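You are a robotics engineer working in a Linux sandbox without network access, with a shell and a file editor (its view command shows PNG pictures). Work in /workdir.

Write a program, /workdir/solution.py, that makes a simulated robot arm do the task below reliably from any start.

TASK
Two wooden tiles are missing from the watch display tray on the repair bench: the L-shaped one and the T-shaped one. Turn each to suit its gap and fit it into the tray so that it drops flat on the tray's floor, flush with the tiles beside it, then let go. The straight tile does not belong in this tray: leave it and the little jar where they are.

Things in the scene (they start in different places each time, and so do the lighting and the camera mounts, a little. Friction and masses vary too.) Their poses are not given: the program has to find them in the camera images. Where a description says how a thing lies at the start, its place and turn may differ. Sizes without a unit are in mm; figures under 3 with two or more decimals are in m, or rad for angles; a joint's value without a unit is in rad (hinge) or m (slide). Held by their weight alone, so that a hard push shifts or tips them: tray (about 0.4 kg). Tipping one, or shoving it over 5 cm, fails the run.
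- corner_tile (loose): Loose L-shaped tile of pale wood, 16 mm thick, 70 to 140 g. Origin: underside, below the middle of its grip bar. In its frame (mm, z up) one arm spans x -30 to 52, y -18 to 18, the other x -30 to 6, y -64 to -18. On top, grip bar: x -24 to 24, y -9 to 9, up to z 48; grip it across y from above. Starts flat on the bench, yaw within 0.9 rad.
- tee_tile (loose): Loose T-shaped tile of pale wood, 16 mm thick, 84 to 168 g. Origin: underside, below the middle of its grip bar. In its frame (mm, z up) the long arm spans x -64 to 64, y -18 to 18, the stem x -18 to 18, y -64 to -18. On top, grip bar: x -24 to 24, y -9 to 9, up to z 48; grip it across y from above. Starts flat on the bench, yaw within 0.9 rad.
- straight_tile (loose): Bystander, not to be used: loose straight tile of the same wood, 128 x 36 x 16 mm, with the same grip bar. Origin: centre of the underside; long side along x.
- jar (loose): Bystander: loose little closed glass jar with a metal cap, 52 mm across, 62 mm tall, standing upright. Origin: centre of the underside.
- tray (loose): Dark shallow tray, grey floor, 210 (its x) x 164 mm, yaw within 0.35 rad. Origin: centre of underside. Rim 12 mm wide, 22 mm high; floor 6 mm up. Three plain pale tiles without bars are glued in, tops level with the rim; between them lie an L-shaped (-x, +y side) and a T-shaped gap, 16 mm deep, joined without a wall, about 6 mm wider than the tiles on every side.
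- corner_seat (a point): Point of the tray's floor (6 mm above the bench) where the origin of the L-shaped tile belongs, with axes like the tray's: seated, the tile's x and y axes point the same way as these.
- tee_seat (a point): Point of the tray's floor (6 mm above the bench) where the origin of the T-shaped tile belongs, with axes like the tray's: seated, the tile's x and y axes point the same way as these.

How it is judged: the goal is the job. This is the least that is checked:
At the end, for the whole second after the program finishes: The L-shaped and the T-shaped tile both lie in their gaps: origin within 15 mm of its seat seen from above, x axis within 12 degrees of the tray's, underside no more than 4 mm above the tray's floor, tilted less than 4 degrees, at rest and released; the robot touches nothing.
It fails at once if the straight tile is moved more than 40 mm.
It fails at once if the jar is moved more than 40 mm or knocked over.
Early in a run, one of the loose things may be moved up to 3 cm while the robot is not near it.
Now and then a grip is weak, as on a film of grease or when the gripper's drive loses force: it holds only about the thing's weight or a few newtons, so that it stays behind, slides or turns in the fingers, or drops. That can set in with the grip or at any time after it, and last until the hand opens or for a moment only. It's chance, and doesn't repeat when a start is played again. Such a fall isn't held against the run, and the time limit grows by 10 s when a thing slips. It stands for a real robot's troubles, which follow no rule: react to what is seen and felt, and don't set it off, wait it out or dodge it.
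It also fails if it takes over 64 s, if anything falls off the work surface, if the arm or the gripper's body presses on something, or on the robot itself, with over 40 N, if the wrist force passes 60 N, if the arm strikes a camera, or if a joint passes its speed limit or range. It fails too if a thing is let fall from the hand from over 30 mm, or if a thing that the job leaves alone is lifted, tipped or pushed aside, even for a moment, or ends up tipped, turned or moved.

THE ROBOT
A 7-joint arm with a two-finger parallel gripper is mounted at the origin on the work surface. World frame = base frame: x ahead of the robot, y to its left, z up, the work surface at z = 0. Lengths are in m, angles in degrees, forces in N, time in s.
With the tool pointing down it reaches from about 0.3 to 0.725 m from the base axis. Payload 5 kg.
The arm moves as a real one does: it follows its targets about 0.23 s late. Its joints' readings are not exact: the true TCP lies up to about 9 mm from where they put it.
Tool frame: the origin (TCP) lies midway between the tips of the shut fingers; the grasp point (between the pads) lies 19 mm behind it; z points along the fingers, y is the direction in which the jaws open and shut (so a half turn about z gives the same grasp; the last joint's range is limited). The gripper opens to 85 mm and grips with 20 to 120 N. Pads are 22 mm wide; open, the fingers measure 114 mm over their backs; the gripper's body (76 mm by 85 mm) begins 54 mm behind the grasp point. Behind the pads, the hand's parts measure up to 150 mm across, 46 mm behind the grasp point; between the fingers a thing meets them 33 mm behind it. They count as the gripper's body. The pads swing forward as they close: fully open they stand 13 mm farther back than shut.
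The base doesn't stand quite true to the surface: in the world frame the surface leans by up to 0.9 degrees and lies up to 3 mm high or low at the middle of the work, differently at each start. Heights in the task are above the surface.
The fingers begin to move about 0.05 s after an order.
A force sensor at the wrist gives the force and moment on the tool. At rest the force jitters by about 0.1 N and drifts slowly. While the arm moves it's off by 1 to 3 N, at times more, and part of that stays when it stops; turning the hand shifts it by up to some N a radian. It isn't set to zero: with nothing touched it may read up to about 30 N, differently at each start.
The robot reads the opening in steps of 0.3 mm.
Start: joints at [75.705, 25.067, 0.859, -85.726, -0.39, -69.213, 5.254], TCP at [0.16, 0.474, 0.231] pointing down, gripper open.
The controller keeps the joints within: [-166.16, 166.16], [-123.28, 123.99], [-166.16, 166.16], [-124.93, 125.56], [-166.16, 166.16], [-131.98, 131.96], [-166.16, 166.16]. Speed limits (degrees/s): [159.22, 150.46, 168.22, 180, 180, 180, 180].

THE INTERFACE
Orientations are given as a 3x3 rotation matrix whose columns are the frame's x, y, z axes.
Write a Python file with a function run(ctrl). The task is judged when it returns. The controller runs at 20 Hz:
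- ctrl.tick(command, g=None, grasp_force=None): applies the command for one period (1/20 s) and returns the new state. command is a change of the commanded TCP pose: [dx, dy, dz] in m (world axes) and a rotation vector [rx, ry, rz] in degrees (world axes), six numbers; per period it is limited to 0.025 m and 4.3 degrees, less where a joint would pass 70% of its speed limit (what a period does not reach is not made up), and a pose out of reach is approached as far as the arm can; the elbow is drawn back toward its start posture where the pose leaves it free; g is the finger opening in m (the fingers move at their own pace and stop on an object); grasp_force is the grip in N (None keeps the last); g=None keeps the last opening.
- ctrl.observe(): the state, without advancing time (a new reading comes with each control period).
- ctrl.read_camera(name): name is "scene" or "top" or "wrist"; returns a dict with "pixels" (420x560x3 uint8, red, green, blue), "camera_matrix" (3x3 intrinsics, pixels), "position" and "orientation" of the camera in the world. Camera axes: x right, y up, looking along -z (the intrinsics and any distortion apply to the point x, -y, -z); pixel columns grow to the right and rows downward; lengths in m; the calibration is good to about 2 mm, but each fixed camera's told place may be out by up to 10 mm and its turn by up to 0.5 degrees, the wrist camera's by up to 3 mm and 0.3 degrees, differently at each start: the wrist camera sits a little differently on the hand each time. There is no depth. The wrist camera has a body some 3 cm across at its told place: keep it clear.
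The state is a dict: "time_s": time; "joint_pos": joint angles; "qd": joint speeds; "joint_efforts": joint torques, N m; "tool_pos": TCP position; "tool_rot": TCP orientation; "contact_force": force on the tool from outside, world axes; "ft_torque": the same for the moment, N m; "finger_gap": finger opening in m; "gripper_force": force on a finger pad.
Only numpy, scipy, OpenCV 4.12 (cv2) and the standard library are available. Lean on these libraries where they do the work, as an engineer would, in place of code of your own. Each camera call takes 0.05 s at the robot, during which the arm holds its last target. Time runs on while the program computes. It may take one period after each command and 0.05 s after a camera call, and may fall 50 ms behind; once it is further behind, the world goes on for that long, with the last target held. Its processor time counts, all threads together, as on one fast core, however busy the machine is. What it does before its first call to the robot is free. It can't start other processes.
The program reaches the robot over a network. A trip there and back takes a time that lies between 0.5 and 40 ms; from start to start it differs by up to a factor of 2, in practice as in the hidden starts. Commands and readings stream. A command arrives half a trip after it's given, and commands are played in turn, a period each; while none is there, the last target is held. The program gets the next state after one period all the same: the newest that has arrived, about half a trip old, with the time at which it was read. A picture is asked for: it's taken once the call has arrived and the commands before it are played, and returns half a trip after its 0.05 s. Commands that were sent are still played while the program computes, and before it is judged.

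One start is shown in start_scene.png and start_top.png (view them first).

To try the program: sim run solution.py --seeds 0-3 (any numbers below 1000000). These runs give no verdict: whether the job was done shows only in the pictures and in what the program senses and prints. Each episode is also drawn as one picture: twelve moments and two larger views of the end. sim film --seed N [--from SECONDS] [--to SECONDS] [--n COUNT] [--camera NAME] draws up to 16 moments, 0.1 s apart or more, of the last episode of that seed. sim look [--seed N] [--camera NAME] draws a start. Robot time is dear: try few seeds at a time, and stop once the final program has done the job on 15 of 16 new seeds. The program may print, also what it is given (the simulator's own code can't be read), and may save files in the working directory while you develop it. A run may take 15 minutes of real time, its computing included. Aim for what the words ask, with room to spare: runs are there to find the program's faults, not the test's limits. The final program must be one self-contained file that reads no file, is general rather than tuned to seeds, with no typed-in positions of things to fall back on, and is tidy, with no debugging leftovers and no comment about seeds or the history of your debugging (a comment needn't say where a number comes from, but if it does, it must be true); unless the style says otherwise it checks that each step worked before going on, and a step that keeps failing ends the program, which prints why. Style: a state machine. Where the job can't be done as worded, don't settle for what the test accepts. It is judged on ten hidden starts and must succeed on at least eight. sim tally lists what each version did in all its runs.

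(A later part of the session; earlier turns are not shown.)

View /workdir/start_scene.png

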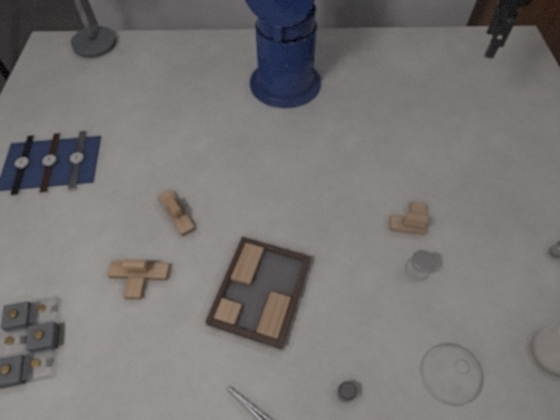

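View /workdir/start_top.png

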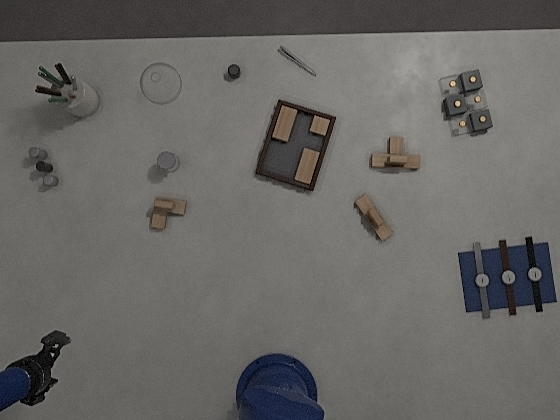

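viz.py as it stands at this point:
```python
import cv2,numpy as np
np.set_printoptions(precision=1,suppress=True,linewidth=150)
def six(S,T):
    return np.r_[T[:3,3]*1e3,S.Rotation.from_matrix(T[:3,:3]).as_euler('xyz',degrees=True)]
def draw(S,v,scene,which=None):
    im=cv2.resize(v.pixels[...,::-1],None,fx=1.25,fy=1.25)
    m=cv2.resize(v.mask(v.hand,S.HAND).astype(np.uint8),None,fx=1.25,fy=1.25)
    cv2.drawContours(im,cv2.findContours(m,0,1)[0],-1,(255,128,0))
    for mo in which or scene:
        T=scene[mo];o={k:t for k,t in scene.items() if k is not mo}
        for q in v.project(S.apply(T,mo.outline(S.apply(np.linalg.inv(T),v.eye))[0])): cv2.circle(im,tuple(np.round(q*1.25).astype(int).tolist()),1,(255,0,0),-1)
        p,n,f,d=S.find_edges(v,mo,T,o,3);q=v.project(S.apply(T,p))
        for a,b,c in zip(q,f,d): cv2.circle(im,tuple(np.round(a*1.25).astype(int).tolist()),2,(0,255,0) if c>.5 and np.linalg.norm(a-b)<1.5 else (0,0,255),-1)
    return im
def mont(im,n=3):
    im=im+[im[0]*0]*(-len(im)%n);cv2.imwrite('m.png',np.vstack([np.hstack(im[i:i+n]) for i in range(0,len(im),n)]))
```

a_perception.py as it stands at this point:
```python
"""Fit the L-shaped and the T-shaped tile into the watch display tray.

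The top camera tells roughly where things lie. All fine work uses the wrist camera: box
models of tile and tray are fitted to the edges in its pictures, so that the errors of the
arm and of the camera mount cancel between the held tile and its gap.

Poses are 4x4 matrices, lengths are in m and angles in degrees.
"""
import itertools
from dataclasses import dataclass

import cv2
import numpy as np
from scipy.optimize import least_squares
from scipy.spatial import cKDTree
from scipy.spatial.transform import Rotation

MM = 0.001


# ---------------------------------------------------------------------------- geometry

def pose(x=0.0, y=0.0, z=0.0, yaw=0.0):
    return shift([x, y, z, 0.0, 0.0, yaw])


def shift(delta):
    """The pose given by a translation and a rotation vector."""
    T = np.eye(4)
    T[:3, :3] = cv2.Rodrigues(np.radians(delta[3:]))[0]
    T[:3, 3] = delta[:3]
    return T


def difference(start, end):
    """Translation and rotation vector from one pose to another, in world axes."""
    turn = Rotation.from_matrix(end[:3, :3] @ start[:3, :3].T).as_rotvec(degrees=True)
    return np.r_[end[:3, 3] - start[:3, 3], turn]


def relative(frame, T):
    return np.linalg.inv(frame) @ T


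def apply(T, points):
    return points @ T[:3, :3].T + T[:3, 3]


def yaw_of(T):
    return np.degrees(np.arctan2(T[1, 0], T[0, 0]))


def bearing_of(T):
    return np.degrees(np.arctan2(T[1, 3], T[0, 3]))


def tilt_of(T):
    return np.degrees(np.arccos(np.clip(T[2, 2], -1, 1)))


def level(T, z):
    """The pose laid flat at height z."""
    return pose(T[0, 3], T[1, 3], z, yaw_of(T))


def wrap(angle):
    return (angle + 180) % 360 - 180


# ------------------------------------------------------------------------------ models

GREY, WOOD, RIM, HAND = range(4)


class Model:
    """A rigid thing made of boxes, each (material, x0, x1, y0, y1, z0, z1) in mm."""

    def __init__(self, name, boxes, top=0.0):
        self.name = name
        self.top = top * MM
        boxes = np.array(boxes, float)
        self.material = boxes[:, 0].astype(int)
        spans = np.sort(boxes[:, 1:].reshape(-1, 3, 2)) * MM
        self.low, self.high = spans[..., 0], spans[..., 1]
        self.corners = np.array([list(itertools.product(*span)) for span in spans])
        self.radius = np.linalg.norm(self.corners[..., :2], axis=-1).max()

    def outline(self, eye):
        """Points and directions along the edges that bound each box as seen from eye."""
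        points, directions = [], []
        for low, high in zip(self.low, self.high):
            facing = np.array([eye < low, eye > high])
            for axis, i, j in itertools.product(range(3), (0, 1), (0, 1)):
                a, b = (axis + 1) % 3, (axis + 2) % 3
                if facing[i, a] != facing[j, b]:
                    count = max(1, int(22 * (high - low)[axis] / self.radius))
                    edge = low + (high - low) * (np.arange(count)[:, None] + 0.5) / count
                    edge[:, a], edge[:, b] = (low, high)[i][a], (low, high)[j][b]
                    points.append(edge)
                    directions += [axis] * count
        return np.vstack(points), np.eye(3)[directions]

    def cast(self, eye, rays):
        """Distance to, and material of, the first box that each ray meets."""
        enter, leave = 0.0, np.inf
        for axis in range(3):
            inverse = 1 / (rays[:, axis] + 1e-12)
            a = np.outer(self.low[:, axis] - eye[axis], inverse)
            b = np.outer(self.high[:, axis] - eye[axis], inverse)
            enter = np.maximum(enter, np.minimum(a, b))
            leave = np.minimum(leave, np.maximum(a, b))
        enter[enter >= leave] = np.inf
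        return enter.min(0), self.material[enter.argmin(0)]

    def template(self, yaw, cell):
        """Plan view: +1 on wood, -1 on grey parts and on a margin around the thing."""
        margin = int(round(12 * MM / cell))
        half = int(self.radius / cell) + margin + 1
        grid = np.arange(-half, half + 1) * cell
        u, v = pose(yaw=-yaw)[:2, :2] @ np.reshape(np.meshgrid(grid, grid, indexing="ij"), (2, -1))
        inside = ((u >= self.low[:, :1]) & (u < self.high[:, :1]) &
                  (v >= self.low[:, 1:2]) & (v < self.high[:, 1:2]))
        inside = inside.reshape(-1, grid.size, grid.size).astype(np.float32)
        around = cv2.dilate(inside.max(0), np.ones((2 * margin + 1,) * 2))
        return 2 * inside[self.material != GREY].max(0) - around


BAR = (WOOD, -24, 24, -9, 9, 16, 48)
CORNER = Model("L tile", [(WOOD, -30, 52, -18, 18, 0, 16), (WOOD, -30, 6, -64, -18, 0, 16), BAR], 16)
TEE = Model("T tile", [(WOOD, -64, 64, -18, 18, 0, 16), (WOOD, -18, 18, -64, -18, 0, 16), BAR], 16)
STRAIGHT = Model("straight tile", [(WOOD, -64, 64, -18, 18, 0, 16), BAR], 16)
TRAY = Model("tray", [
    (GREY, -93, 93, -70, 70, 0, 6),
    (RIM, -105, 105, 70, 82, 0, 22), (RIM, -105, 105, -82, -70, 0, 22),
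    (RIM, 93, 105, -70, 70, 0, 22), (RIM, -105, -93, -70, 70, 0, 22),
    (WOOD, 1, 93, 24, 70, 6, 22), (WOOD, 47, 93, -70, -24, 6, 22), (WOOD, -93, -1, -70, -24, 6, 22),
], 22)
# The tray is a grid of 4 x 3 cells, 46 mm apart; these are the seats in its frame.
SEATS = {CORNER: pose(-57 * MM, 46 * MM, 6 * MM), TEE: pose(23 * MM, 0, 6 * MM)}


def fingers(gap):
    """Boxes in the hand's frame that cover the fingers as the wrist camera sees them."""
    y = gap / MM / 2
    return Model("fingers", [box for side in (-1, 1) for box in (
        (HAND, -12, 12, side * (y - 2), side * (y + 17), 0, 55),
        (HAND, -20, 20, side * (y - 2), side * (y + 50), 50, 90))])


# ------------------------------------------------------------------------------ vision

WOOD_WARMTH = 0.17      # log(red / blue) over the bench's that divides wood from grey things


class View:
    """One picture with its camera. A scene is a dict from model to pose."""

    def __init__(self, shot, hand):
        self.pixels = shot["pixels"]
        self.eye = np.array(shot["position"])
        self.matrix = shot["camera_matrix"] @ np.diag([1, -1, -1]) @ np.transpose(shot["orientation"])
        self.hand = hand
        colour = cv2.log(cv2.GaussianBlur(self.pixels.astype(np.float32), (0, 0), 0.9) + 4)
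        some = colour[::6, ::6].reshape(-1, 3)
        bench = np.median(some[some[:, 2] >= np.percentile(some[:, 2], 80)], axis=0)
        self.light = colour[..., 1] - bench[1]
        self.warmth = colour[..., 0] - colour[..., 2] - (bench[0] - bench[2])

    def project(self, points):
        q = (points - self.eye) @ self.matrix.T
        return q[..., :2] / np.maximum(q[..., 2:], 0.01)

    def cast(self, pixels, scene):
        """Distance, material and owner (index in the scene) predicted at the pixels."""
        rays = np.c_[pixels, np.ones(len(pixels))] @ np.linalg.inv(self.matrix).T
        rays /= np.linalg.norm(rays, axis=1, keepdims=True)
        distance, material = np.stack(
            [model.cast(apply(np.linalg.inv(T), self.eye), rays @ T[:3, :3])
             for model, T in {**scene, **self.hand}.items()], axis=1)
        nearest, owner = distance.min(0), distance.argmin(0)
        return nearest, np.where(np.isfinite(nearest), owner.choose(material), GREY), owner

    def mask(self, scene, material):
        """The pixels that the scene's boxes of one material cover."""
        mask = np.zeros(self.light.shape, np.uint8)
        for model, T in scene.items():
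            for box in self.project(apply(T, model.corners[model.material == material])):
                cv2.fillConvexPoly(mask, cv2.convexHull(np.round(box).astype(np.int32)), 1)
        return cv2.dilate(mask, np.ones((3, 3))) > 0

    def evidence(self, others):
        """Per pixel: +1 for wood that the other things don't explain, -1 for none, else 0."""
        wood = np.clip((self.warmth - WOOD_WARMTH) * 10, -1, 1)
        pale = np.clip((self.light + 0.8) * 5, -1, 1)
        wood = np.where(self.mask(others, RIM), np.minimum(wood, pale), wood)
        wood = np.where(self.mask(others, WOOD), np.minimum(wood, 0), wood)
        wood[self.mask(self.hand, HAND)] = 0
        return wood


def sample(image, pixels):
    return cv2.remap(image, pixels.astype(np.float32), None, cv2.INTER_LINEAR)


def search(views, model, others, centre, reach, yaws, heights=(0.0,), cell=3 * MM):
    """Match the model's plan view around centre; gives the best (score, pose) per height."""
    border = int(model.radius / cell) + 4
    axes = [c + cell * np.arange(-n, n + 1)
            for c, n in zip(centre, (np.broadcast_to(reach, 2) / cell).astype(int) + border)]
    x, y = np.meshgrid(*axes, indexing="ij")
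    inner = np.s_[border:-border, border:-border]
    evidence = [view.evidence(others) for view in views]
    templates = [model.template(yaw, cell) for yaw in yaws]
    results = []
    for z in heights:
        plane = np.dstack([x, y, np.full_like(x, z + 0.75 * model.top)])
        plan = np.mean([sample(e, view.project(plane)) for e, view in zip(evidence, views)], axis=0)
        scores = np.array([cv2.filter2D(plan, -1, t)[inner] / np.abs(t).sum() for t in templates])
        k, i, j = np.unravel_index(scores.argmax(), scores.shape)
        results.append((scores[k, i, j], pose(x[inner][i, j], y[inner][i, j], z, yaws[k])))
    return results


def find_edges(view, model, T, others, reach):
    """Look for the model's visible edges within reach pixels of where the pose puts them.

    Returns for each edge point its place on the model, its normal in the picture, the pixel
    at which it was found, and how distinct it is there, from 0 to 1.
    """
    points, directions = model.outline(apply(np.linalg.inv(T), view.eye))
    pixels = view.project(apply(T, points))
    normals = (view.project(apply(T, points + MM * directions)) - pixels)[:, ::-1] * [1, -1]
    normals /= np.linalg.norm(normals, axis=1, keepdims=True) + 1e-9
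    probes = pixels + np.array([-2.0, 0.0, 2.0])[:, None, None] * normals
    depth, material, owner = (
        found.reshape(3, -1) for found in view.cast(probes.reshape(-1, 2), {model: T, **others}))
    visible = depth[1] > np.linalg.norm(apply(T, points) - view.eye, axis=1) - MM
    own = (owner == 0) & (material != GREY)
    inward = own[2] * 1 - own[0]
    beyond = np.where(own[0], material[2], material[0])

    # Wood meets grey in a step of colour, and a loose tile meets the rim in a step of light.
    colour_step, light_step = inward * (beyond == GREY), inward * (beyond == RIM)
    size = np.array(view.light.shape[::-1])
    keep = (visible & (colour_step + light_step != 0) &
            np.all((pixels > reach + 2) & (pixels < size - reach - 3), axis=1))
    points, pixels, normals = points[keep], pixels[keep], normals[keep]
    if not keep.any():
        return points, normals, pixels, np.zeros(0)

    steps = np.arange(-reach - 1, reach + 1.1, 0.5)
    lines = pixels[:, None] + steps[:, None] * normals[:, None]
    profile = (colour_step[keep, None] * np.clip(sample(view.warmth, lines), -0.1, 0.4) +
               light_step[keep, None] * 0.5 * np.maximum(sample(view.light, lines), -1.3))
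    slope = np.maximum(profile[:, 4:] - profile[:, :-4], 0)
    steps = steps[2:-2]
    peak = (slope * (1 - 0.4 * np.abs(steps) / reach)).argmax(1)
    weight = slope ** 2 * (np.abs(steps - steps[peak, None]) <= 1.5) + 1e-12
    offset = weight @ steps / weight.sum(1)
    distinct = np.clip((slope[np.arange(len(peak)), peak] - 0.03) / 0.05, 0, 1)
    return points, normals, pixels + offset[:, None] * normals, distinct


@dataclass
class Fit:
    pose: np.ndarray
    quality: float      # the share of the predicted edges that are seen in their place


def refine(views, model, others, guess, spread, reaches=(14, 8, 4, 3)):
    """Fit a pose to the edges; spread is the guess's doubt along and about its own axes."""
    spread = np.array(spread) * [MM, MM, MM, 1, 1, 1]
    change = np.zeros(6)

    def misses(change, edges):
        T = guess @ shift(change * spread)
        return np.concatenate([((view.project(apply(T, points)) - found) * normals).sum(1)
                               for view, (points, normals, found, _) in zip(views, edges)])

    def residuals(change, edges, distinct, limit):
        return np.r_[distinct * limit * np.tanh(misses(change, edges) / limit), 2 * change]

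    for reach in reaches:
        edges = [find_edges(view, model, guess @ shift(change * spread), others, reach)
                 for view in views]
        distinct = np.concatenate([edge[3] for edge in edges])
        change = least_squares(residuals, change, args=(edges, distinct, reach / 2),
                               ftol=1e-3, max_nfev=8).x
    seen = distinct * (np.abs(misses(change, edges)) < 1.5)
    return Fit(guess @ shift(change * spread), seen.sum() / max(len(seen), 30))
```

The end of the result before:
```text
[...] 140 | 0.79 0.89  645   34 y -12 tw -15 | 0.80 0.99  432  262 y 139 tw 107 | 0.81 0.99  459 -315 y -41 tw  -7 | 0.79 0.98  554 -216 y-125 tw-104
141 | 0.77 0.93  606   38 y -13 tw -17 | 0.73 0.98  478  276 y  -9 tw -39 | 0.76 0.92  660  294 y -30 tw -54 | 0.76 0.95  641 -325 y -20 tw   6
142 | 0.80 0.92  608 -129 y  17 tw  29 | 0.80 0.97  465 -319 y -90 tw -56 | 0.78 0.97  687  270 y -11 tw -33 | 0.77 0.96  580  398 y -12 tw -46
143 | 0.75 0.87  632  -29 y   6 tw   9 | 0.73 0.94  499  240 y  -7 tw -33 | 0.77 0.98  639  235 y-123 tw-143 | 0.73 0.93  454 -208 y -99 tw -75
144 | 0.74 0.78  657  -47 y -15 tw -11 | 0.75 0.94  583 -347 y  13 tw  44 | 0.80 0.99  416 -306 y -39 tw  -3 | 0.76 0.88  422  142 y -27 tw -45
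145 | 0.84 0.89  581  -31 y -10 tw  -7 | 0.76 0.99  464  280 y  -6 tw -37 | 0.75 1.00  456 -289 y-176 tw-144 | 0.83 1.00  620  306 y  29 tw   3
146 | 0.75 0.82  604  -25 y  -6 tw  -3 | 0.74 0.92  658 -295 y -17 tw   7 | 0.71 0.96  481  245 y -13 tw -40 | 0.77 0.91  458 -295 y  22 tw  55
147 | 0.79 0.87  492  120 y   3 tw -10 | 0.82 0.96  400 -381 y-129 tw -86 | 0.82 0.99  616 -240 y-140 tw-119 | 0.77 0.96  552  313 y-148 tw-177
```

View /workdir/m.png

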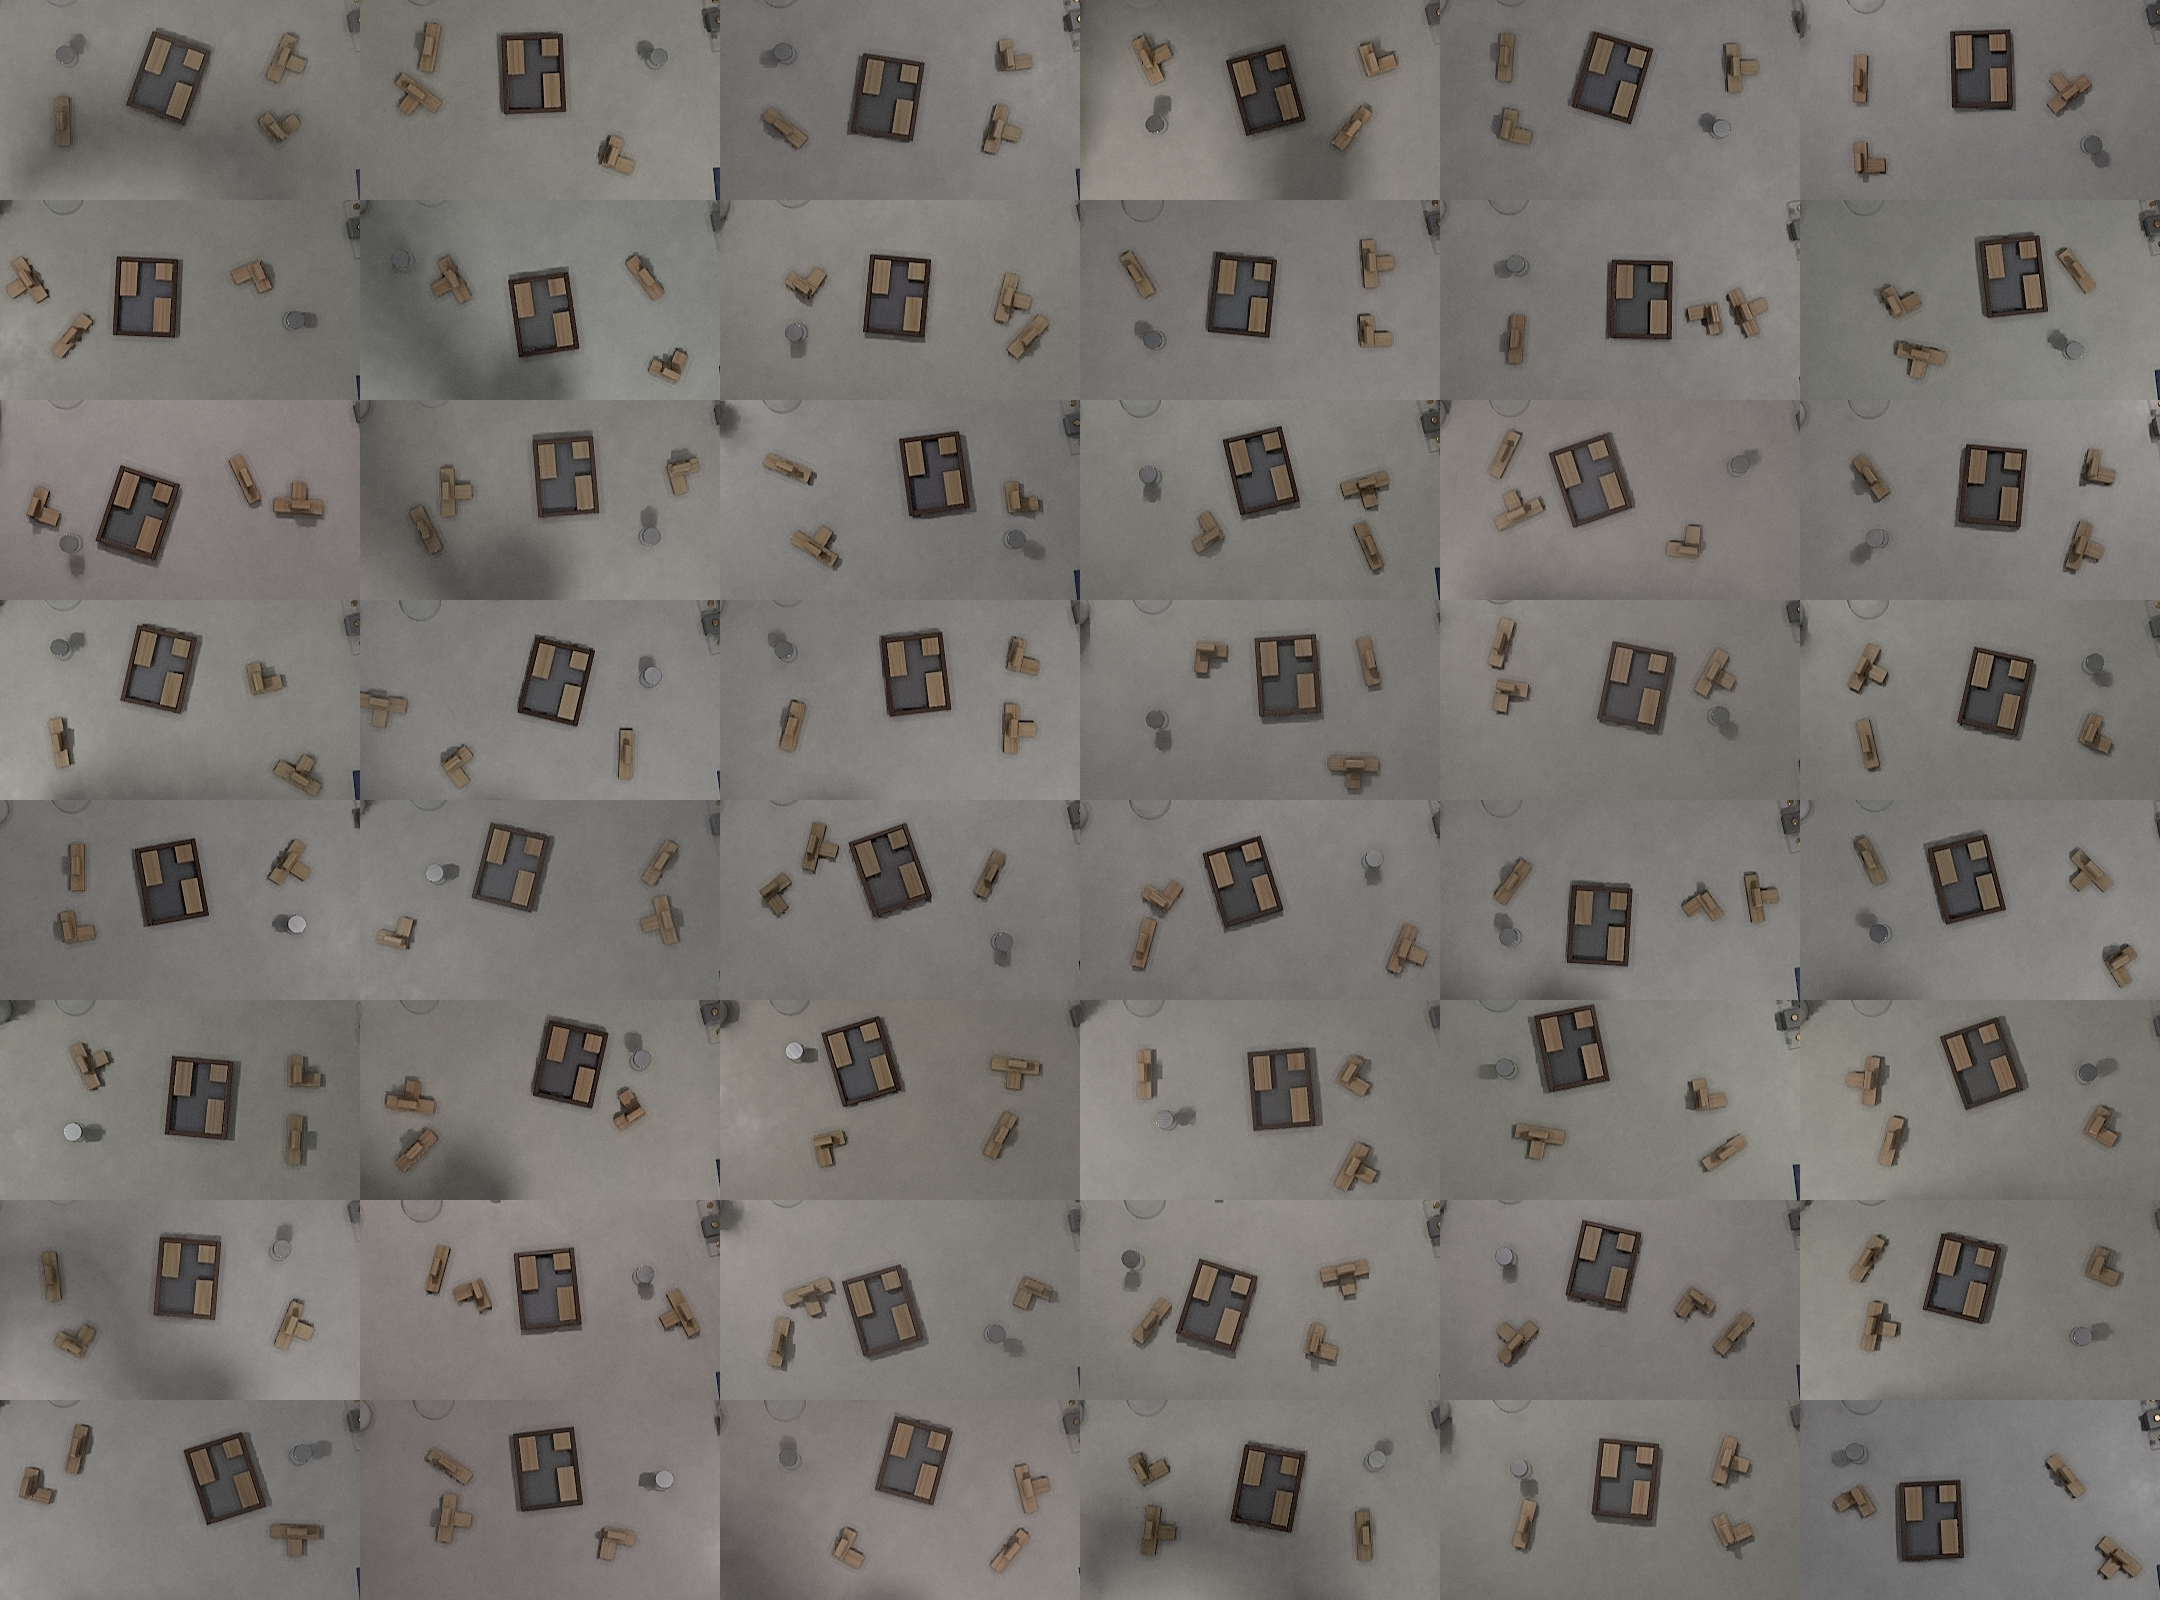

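```bash
cd /workdir; cp a_perception.py solution.py; cat >> solution.py <<'E'


def best_fit(views, model, others, guesses, spread):
    """Refine every guess and keep the fit that explains both edges and colours best."""
    fits = [refine(views, model, others, guess, spread) for guess in guesses]
    evidence = [view.evidence(others) for view in views]
    explained = np.array([sum(e[view.mask({model: fit.pose}, WOOD)].sum()
                              for e, view in zip(evidence, views)) for fit in fits])
    return fits[np.argmax(2 * explained / max(explained.max(), 1) + [fit.quality for fit in fits])]


def find_clutter(view, movable):
    """Bench points (x, y) at which the top view shows anything but the movable things."""
    smooth = cv2.GaussianBlur(view.light, (0, 0), 1.0)
    contrast = cv2.magnitude(cv2.Sobel(smooth, -1, 1, 0), cv2.Sobel(smooth, -1, 0, 1))
    known = np.any([view.mask(movable, material) for material in (GREY, WOOD, RIM)], axis=0)
    contrast[cv2.dilate(known.astype(np.uint8), np.ones((17, 17))) > 0] = 0
    x, y = np.mgrid[0.22:0.86:0.006, -0.62:0.62:0.006]
    grid = np.dstack([x, y, np.full_like(x, 0.04)])
    return grid[sample(contrast, view.project(grid)) > 0.25][:, :2]


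def footprint(model, T):
    """Points (x, y) on the model's outlines as seen from above."""
    return apply(T, model.outline(np.array([0.0, 0.0, 10.0]))[0])[:, :2]


# --------------------------------------------------------------------------------- arm

PERIOD = 0.05
TURN_SPEED = 75.0
BUMP_FORCE = 15.0       # ends a move through free space
TOUCH_FORCE = 4.0       # tells that a lowered tile has come to rest
GRIP_FORCE = 45.0
MAX_TWIST = 150.0       # of the hand's yaw against its bearing, set by the last joint's range
MAX_RADIUS = 0.72


def twist_of(T):
    return wrap(yaw_of(T) - bearing_of(T))


def arc(start, end, bulge, s):
    """Points at the shares s of the way from start to end, bowed sideways by bulge."""
    side = np.cross([0, 0, 1], end - start)
    side /= np.linalg.norm(side) + 1e-9
    return start + np.outer(s, end - start) + np.outer(4 * s * (1 - s), bulge * side)


class Arm:
    """Moves the hand, whose frame is the tool's turned upright: the same x axis, z up."""

    def __init__(self, ctrl):
        self.ctrl = ctrl
        self.state = ctrl.observe()
        self.target = self.hand

    @property
    def hand(self):
        T = pose(*self.state["tool_pos"])
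        T[:3, :3] = self.state["tool_rot"] @ np.diag([1, -1, -1])
        return T

    @property
    def force(self):
        return np.array(self.state["contact_force"])

    @property
    def holding(self):
        """Whether the fingers stand as far apart as a grip bar is wide."""
        return 13 * MM < self.state["finger_gap"] < 23 * MM

    def look(self, camera="wrist"):
        shot = self.ctrl.read_camera(camera)
        self.state = self.ctrl.observe()
        return View(shot, {fingers(self.state["finger_gap"]): self.hand})

    def step(self, target, opening=None):
        self.state = self.ctrl.tick(difference(self.target, target), opening, GRIP_FORCE)
        self.target = target

    def set_fingers(self, opening):
        """Order an opening and wait until the fingers stand still."""
        for tick in range(25):
            gap = self.state["finger_gap"]
            self.step(self.target, opening)
            if tick >= 4 and abs(self.state["finger_gap"] - gap) < 0.2 * MM:
                break

    def path(self, goal, speed, bulge):
        """Smooth targets up to goal, turning the way round that the last joint allows."""
        start = self.target
        turn = bearing_of(goal) + twist_of(goal) - bearing_of(start) - twist_of(start)
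        lean = difference(start, pose(yaw=-turn) @ goal)[3:]
        length = np.hypot(np.linalg.norm(goal[:3, 3] - start[:3, 3]), 4 * bulge)
        duration = max(length / speed, (abs(turn) + np.linalg.norm(lean)) / TURN_SPEED)
        ramp = np.hanning(3 + int(min(30 * speed, 2 + 40 * duration)))
        pace = np.convolve(np.ones(int(duration / PERIOD) + 1), ramp[1:-1])
        shares = np.cumsum(pace) / pace.sum()
        for s, position in zip(shares, arc(start[:3, 3], goal[:3, 3], bulge, shares)):
            T = pose(yaw=s * turn) @ shift(np.r_[0, 0, 0, s * lean]) @ start
            T[:3, 3] = position
            yield T

    def halt(self):
        """Draw the target, which runs ahead of the arm, back to where the hand is."""
        for target in self.path(self.hand, 0.3, 0.0) if self.lag() > 20 * MM else [self.hand]:
            self.step(target)

    def lag(self):
        return np.linalg.norm(self.target[:3, 3] - self.hand[:3, 3])

    def move(self, goal, speed=0.35, bulge=0.0, limit=BUMP_FORCE, loaded=False):
        """Go to goal and come to rest; False if a touch or the load's loss ended the move."""
        free = self.force
        for target in itertools.chain(self.path(goal, speed, bulge), [goal] * 16):
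            self.step(target)
            push = self.force - free
            if push[2] > limit or np.hypot(*push[:2]) > BUMP_FORCE:
                self.halt()
                return False
            if loaded and not self.holding:
                return False
            if target is goal and self.lag() < 1.5 * MM and np.abs(self.state["qd"]).max() < 1.5:
                break
        if self.lag() > 4 * MM:     # out of reach: the controller has dropped the remainder
            self.target = self.hand
        return True


# ----------------------------------------------------------------------- state machine

TRAVEL_HEIGHT = 100 * MM    # of the hand; a held tile then clears the jar and the grip bars
GRIP_HEIGHT = 23 * MM       # of the fingertips over the tile's underside
HOVER_HEIGHT = 26 * MM      # of the tile over its seat for the last look
OPENING = 36 * MM
GOOD_FIT, FAIR_FIT = 0.75, 0.45
MAX_FAILURES = 4            # of one step with one tile

# Doubts of a guessed pose, in mm along and degrees about its own axes.
FROM_AFAR = (10, 10, 1, 0.3, 0.3, 8)
LYING_FLAT = (10, 10, 8, 0.7, 0.7, 8)
LYING_ANYHOW = (10, 10, 10, 8, 8, 8)
GRIPPED = (3, 3, 1.5, 0.7, 0.7, 1.5)
SLIPPED = (8, 1, 12, 0.7, 12, 0.7)


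class StepFailed(Exception):
    """A state's check failed; resume is the state that deals with it."""

    def __init__(self, reason, resume):
        super().__init__(reason)
        self.resume = resume


class Job:
    """Each state is a method that returns the next state, or None when the job is done."""

    def __init__(self, ctrl):
        self.arm = Arm(ctrl)
        self.home = self.arm.hand
        self.scene = {}
        self.clutter = None
        self.bench = 0.0        # its height as the wrist camera last saw it
        self.todo = list(SEATS)
        self.tile = None
        self.grip = None        # the held tile's pose in the hand's frame

    def run(self):
        state, failures = self.survey, Counter()
        while state:
            try:
                state = state()
            except StepFailed as failure:
                self.report(f"{state.__name__} failed: {failure}")
                failures[self.tile, state] += 1
                state = failure.resume if failures[self.tile, state] < MAX_FAILURES else self.give_up

    # States

    def survey(self):
        """Find the tray and the tiles with the top camera, the arm out of its way."""
        if self.scene:
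            self.rise()
            self.arm.move(self.home)
        views = [self.arm.look("top")]
        for model in (TRAY, TEE, STRAIGHT, CORNER):
            if model in SEATS and model not in self.todo:
                continue
            yaws = np.arange(-35, 36, 5) if model is TRAY else np.arange(-180, 180, 10)
            others = self.others(model)
            [(score, guess)] = search(views, model, others, (0.5, 0), (0.27, 0.52), yaws, cell=5 * MM)
            if score < 0.25:
                raise StepFailed(f"the {model.name} is not to be seen", self.survey)
            self.scene[model] = refine(views, model, others, guess, FROM_AFAR, (4, 3)).pose
        self.clutter = find_clutter(views[0], self.others(STRAIGHT))
        return self.choose

    def choose(self):
        """Take the tile nearer to the tray first: it may lie in the other's way."""
        if not self.todo:
            self.report("both tiles are seated")
            return None
        self.tile = min(self.todo, key=self.distance_to_tray)
        return self.locate

    def locate(self):
        """Measure the tile from above, expecting it flat on the bench."""
        self.arm.step(self.arm.target, OPENING)
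        self.rise()
        if not self.arm.move(self.above(self.grasp_pose())):
            raise StepFailed("the hand met something on its way", self.locate)
        views, others = [self.arm.look()], self.others(self.tile)
        [(score, guess)] = search(views, self.tile, others, self.scene[self.tile][:2, 3], 70 * MM,
                                  np.arange(-180, 180, 8), [self.bench])
        fit = refine(views, self.tile, others, guess, LYING_FLAT)
        if score < 0.55 or fit.quality < GOOD_FIT or abs(fit.pose[2, 3] - self.bench) > 14 * MM:
            return self.relocate
        self.scene[self.tile], self.bench = fit.pose, fit.pose[2, 3]
        return self.grasp

    def relocate(self):
        """Measure from two sides a tile that may lie askew, on the tray or in it."""
        self.rise()
        last, views = self.scene[self.tile], []
        for side in (-1, 1):
            self.arm.move(self.above(self.grasp_pose() @ pose(-30 * MM, side * 45 * MM), 30 * MM))
            views.append(self.arm.look())
        if self.distance_to_tray(self.tile) < TRAY.radius + self.tile.radius:
            self.measure_tray(views, 40 * MM)
        others = self.others(self.tile)
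        matches = search(views, self.tile, others, last[:2, 3], 90 * MM,
                         yaw_of(last) + np.arange(-60, 61, 6), self.bench + MM * np.array([4, 14, 26]))
        guesses = [T @ shift([0, 0, 0, *lean, 0]) for _, T in matches
                   for lean in ((0, 0), (14, 0), (-14, 0), (0, 14), (0, -14))]
        fit = best_fit(views, self.tile, others, guesses, LYING_ANYHOW)
        if fit.quality < FAIR_FIT:
            raise StepFailed(f"the {self.tile.name} is not to be seen with its bar up", self.survey)
        self.scene[self.tile] = fit.pose
        return self.finish_tile if self.is_seated() else self.grasp

    def grasp(self):
        """Line up over the bar, look once more, go down and close the fingers."""
        self.arm.move(self.grasp_pose() @ pose(z=50 * MM))
        fit = refine([self.arm.look()], self.tile, self.others(self.tile), self.scene[self.tile], GRIPPED)
        if fit.quality < FAIR_FIT:
            raise StepFailed("the tile is not where it was seen", self.locate)
        self.scene[self.tile] = fit.pose
        if not self.arm.move(self.grasp_pose(), 0.08, limit=2 * TOUCH_FORCE):
            raise StepFailed("the fingers met something", self.locate)
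        self.arm.set_fingers(0.0)
        if not self.arm.holding:
            self.arm.set_fingers(OPENING)
            raise StepFailed("the fingers did not close on the bar", self.locate)
        self.grip = relative(self.arm.hand, fit.pose)
        return self.lift

    def lift(self):
        """Raise the tile and check that it came along and sits in the fingers as gripped."""
        picked, grip = self.scene[self.tile], self.grip
        self.arm.move(pose(z=4 * MM) @ self.arm.target, 0.02, loaded=True)
        self.arm.move(level(self.arm.target, self.bench + TRAVEL_HEIGHT), 0.2, loaded=True)
        self.check_held(picked)
        seen = self.measure_grip(self.arm.look())
        slip = difference(grip, self.grip)
        if not seen or abs(slip[2]) > 6 * MM or abs(slip[4]) > 8:
            self.lower(picked, 40 * MM)
            self.let_go()
            raise StepFailed("the tile slipped in the fingers", self.locate)
        return self.carry if abs(twist_of(self.hand_for(self.seat()))) < MAX_TWIST else self.turn

    def turn(self):
        """Set a tile that was gripped back to front down, turned so that the wrist can fit it."""
        spot = self.free_spot()
        twist = np.clip(twist_of(self.scene[self.tile]), 30 - MAX_TWIST, MAX_TWIST - 30)
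        spot = spot @ pose(yaw=bearing_of(spot) + twist)
        self.transport(spot, self.turn)
        self.measure_grip(self.arm.look())
        self.lower(spot, 12 * MM)
        self.let_go()
        return self.locate

    def carry(self):
        """Bring the tile over its gap and measure the tray beneath it."""
        self.transport(self.seat(), self.carry)
        self.scene[self.tile] = self.arm.hand @ self.grip
        view = self.arm.look()
        if not self.measure_tray([view], 60 * MM):
            raise StepFailed("the tray is not to be seen", self.carry)
        self.measure_grip(view)
        return self.insert

    def insert(self):
        """Line the tile up just over its gap, then lower it until the floor is felt."""
        self.arm.move(self.hand_for(self.seat() @ pose(z=HOVER_HEIGHT)), 0.1,
                      limit=2 * TOUCH_FORCE, loaded=True)
        self.check_held()
        view = self.arm.look()
        self.scene[self.tile] = self.arm.hand @ self.grip
        self.measure_tray([view])
        self.measure_grip(view)
        self.lower(self.seat(), HOVER_HEIGHT - 4 * MM)
        seen = self.measure_grip(self.arm.look())
        height = relative(self.seat(), self.scene[self.tile])[2, 3]
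        if seen and height > 8 * MM:
            self.rise()
            raise StepFailed(f"the tile stopped {height / MM:.0f} mm over the floor", self.carry)
        return self.release

    def release(self):
        """Let go, withdraw and check that the tile lies in its gap."""
        self.let_go()
        views = [self.arm.look()]
        self.measure_tray(views)
        fit = refine(views, self.tile, self.others(self.tile), self.scene[self.tile], LYING_ANYHOW, (6, 4, 3))
        self.scene[self.tile] = fit.pose
        if fit.quality < FAIR_FIT or not self.is_seated():
            raise StepFailed("the tile does not look seated", self.relocate)
        return self.finish_tile

    def finish_tile(self):
        offset = relative(self.seat(), self.scene[self.tile])
        self.report(f"{self.tile.name} seated: {np.hypot(*offset[:2, 3]) / MM:.1f} mm and "
                    f"{yaw_of(offset):.1f} deg off, {offset[2, 3] / MM:.1f} mm high, "
                    f"tilted {tilt_of(offset):.1f} deg")
        self.todo.remove(self.tile)
        return self.choose

    def give_up(self):
        """Leave a held tile on the bench and the hand clear of everything."""
        self.report("giving up: this step keeps failing")
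        self.rise()
        if self.arm.holding:
            spot = self.free_spot() @ pose(yaw=yaw_of(self.arm.hand @ self.grip))
            with suppress(StepFailed):
                self.transport(spot, None)
                self.lower(spot, 30 * MM)
                self.let_go()

    # Places

    def others(self, model):
        return {other: T for other, T in self.scene.items() if other is not model}

    def seat(self):
        return self.scene[TRAY] @ SEATS[self.tile]

    def distance_to_tray(self, tile):
        return np.hypot(*relative(self.scene[TRAY], self.scene[tile])[:2, 3])

    def hand_for(self, tile_pose):
        return tile_pose @ np.linalg.inv(self.grip)

    def grasp_pose(self):
        """The hand on the bar: facing as the tile does, or back to front if the wrist can't."""
        T = self.scene[self.tile] @ pose(z=GRIP_HEIGHT)
        # Favouring the way the hand faces now keeps a borderline choice from flipping.
        favour = 4 * np.cos(np.radians(yaw_of(T) - yaw_of(self.arm.target)))
        return T if abs(twist_of(T)) < MAX_TWIST + favour else T @ pose(yaw=180)

    def above(self, T, extra=0.0):
        """The level pose at travel height over T, drawn in to within the arm's reach."""
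        T = level(T, self.bench + TRAVEL_HEIGHT + extra)
        T[:2, 3] *= min(1, MAX_RADIUS / np.hypot(*T[:2, 3]))
        return T

    def obstacles(self, models):
        return cKDTree(np.vstack([self.clutter] + [footprint(m, self.scene[m]) for m in models]))

    def free_spot(self):
        """The nearest place on the bench with ample room all round."""
        radius, bearing = np.mgrid[0.36:0.66:0.02, -0.9:0.9:0.03].reshape(2, -1)
        spots = np.c_[radius * np.cos(bearing), radius * np.sin(bearing)]
        room = self.obstacles(self.others(self.tile)).query(spots)[0]
        way = np.linalg.norm(spots - self.arm.hand[:2, 3], axis=1)
        return pose(*spots[np.argmin(way + 20 * np.maximum(self.tile.radius + 55 * MM - room, 0))],
                    self.bench)

    # Measurements and checks

    def report(self, text):
        print(f"{self.arm.state['time_s']:5.1f} s  {text}")

    def measure_tray(self, views, reach=None):
        """Update the tray's pose, first searching within reach if one is given."""
        guess, others = self.scene[TRAY], self.others(TRAY)
        if reach:
            [(_, guess)] = search(views, TRAY, others, guess[:2, 3], reach,
                                  yaw_of(guess) + np.arange(-15, 16, 3), [self.bench])
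        fit = refine(views, TRAY, others, guess, LYING_FLAT)
        if fit.quality >= FAIR_FIT:
            self.scene[TRAY], self.bench = fit.pose, fit.pose[2, 3]
        return fit.quality >= FAIR_FIT

    def measure_grip(self, view):
        """Update how the tile sits in the fingers; False if that can't be made out."""
        hand, others = self.arm.hand, self.others(self.tile)
        fit = refine([view], self.tile, others, hand @ self.grip, GRIPPED)
        if fit.quality < GOOD_FIT:
            guesses = [hand @ shift([0, 0, -slide * MM, 0, pitch, 0]) @ self.grip
                       for slide in (0, 12) for pitch in (0, -15, 15)]
            fit = best_fit([view], self.tile, others, guesses, SLIPPED)
        if fit.quality >= FAIR_FIT:
            self.grip = relative(hand, fit.pose)
        self.scene[self.tile] = hand @ self.grip
        return fit.quality >= FAIR_FIT

    def check_held(self, fallen_at=None):
        if not self.arm.holding:
            below = level(self.arm.hand @ self.grip, self.bench)
            self.scene[self.tile] = below if fallen_at is None else fallen_at
            raise StepFailed("the tile slipped out of the fingers", self.locate)

    def is_seated(self):
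        offset = relative(self.seat(), self.scene[self.tile])
        return (np.hypot(*offset[:2, 3]) < 10 * MM and abs(yaw_of(offset)) < 9 and
                offset[2, 3] < 3.5 * MM and tilt_of(offset) < 3.5)

    # Motions

    def rise(self):
        """Go straight up to travel height."""
        climb = self.bench + TRAVEL_HEIGHT - self.arm.target[2, 3]
        if climb > 10 * MM:
            self.arm.move(pose(z=climb) @ self.arm.target, 0.25)

    def transport(self, place, retry):
        """Carry the tile over a place, on a bow that keeps it from passing over other things."""
        start, goal = self.arm.target, self.above(self.hand_for(place))
        obstacles = self.obstacles(set(self.others(self.tile)) - {TRAY})

        def cost(bulge):
            points = arc(start[:3, 3], goal[:3, 3], bulge, np.linspace(0, 1, 25))[:, :2]
            radius = np.linalg.norm(points, axis=1)
            strides = np.linalg.norm(np.gradient(points, axis=0), axis=1)
            overlap = np.maximum(self.tile.radius + 10 * MM - obstacles.query(points)[0], 0)
            beyond_reach = np.abs(radius - np.clip(radius, 0.34, MAX_RADIUS))
            return strides @ (1 + 60 * overlap + 1e4 * beyond_reach)

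        arrived = self.arm.move(goal, 0.3, min(0.03 * np.arange(-5, 6), key=cost), loaded=True)
        self.check_held()
        if not arrived:
            raise StepFailed("the tile met something on its way", retry)

    def lower(self, place, slow_from):
        """Lower the tile toward a place, slowly from the given height, until it is borne."""
        hand = self.hand_for(place)
        if self.arm.move(pose(z=slow_from) @ hand, 0.08, limit=TOUCH_FORCE, loaded=True):
            self.arm.move(pose(z=-5 * MM) @ hand, 0.02, limit=TOUCH_FORCE, loaded=True)
        self.check_held()

    def let_go(self):
        self.scene[self.tile] = self.arm.hand @ self.grip
        self.arm.set_fingers(OPENING)
        self.rise()


def run(ctrl):
    cv2.setNumThreads(1)
    Job(ctrl).run()
E
sed -i 's/^import itertools/import itertools\nfrom collections import Counter\nfrom contextlib import suppress/' solution.py
cat > hook.py <<'E'

# ---- development wrapper
import pickle,time as _t
np.set_printoptions(precision=1,suppress=True,linewidth=160)
def six(T): return np.r_[T[:3,3]*1e3,Rotation.from_matrix(T[:3,:3]).as_euler('xyz',degrees=True)]
REC={'fits':[],'ticks':[],'shots':[],'log':[]};CUR=[None,'',0]
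_look=Arm.look
def look(self,camera='wrist'):
    shot=self.ctrl.read_camera(camera);self.state=self.ctrl.observe()
    v=View(shot,{fingers(self.state['finger_gap']):self.hand});v.i=len(REC['shots'])
    REC['shots'].append((shot,self.state['finger_gap'],self.hand));return v
Arm.look=look
_step=Arm.step
def step(self,t,o=None):
    _step(self,t,o);REC['ticks'].append((CUR[1],self.state,t))
Arm.step=step
def note(kind,views,model,others,g,f):
    REC['fits'].append((CUR[1],[v.i for v in views],model.name,{m.name:T for m,T in others.items()},g,f.pose,f.quality))
    REC['log'].append(('  #%d %s %s q%.2f'%(len(REC['fits'])-1,kind,model.name,f.quality),f.pose,relative(CUR[0].arm.hand,f.pose)))
_refine=refine;_best=best_fit
def refine(views,model,others,g,*a):
    f=_refine(views,model,others,g,*a)
    if not CUR[2]: note('fit',views,model,others,g,f)
    return f
def best_fit(views,model,others,g,*a):
    CUR[2]=1;f=_best(views,model,others,g,*a);CUR[2]=0;note('BEST',views,model,others,CUR[0].scene[model],f);return f
def wrapstate(n):
    f=getattr(Job,n)
    def g(self):
        CUR[1]=n;REC['log'].append(('%.1f %s'%(self.arm.state['time_s'],n),));return f(self)
    g.__name__=n;setattr(Job,n,g)
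for n in 'survey locate relocate grasp lift turn carry insert release give_up'.split(): wrapstate(n)
def run(ctrl):
    cv2.setNumThreads(1);CUR[0]=j=Job(ctrl)
    try: j.run()
    finally:
        tag='%04d'%(int(REC['shots'][0][0]['position'].sum()*1e7)%10000)
        print('rec',tag);pickle.dump(REC,open('d/r%s.pkl'%tag,'wb'))
E
cat > show.py <<'E'
import sys,pickle,solution as S
from viz import *
M={m.name:m for m in (S.TRAY,S.TEE,S.CORNER,S.STRAIGHT)}
def load(tag):
    R=pickle.load(open(f'd/r{tag}.pkl','rb'))
    return R,[S.View(s,{S.fingers(g):h}) for s,g,h in R['shots']]
if __name__=='__main__':
    R,V=load(sys.argv[1])
    if len(sys.argv)==2:
        for l in R['log']: print(l[0],*[six(S,T) for T in l[1:]])
    else:
        ims=[]
        for k in sys.argv[2:]:
            st,vs,m,o,g,T,q=R['fits'][int(k)]
            for i in vs: ims.append(draw(S,V[i],{**{M[a]:b for a,b in o.items()},M[m]:T},[M[m]]))
        mont(ims)
E
cat > t3.py <<'E'
import pickle,glob,solution as S
from solution import *
from viz import *
c=pickle.load(open('d/p0.pkl','rb'))[0][1];ims=[]
for fn in sorted(glob.glob('d/top/*')):
    im=cv2.imread(fn);c['pixels']=im[...,::-1].copy();V=[View(c,{})];sc={}
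    for m in (TRAY,TEE,STRAIGHT,CORNER):
        (s,T),=search(V,m,sc,(.5,0),(.27,.52),np.arange(-30,31,5) if m is TRAY else np.arange(-180,180,10),cell=.005)
        sc[m]=refine(V,m,sc,T,FROM_AFAR,(4,3)).pose
    del sc[STRAIGHT];p=find_clutter(V[0],sc)
    for q in V[0].project(np.c_[p,p[:,0]*0+.04]).round().astype(int): cv2.circle(im,tuple(q.tolist()),1,(0,0,255),-1)
    ims.append(im[90:290,90:450])
mont(ims,6)
E
python3 t3.py; cat solution.py hook.py > dev.py; sim run dev.py --seeds 0-1
```

View /workdir/m.png

```text
seed 0: stopped at 19.10 s: the force at the wrist passed 60 N (19.1 s, 0.47 s of it while the program computed)
  peaks (forces smoothed over 0.04 s; joint_speed as a share of its limit): {'wrist_N': 62.76, 'joint_speed': 0.56}
  printed:
      7.8 s  lift failed: the tile slipped out of the fingers
    rec 2351
seed 1: stopped at 55.09 s: the force at the wrist passed 60 N (55.09 s, 2.55 s of it while the program computed)
  peaks (forces smoothed over 0.04 s; joint_speed as a share of its limit): {'wrist_N': 60.66, 'joint_speed': 0.44}
  printed:
     17.2 s  release failed: the tile does not look seated
     30.1 s  release failed: the tile does not look seated
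     43.3 s  release failed: the tile does not look seated
    rec 0262
seed 0 drawn, picture: /workdir/pics/film_4_0.png
seed 1 drawn, picture: /workdir/pics/film_4_1.png
2 run
```

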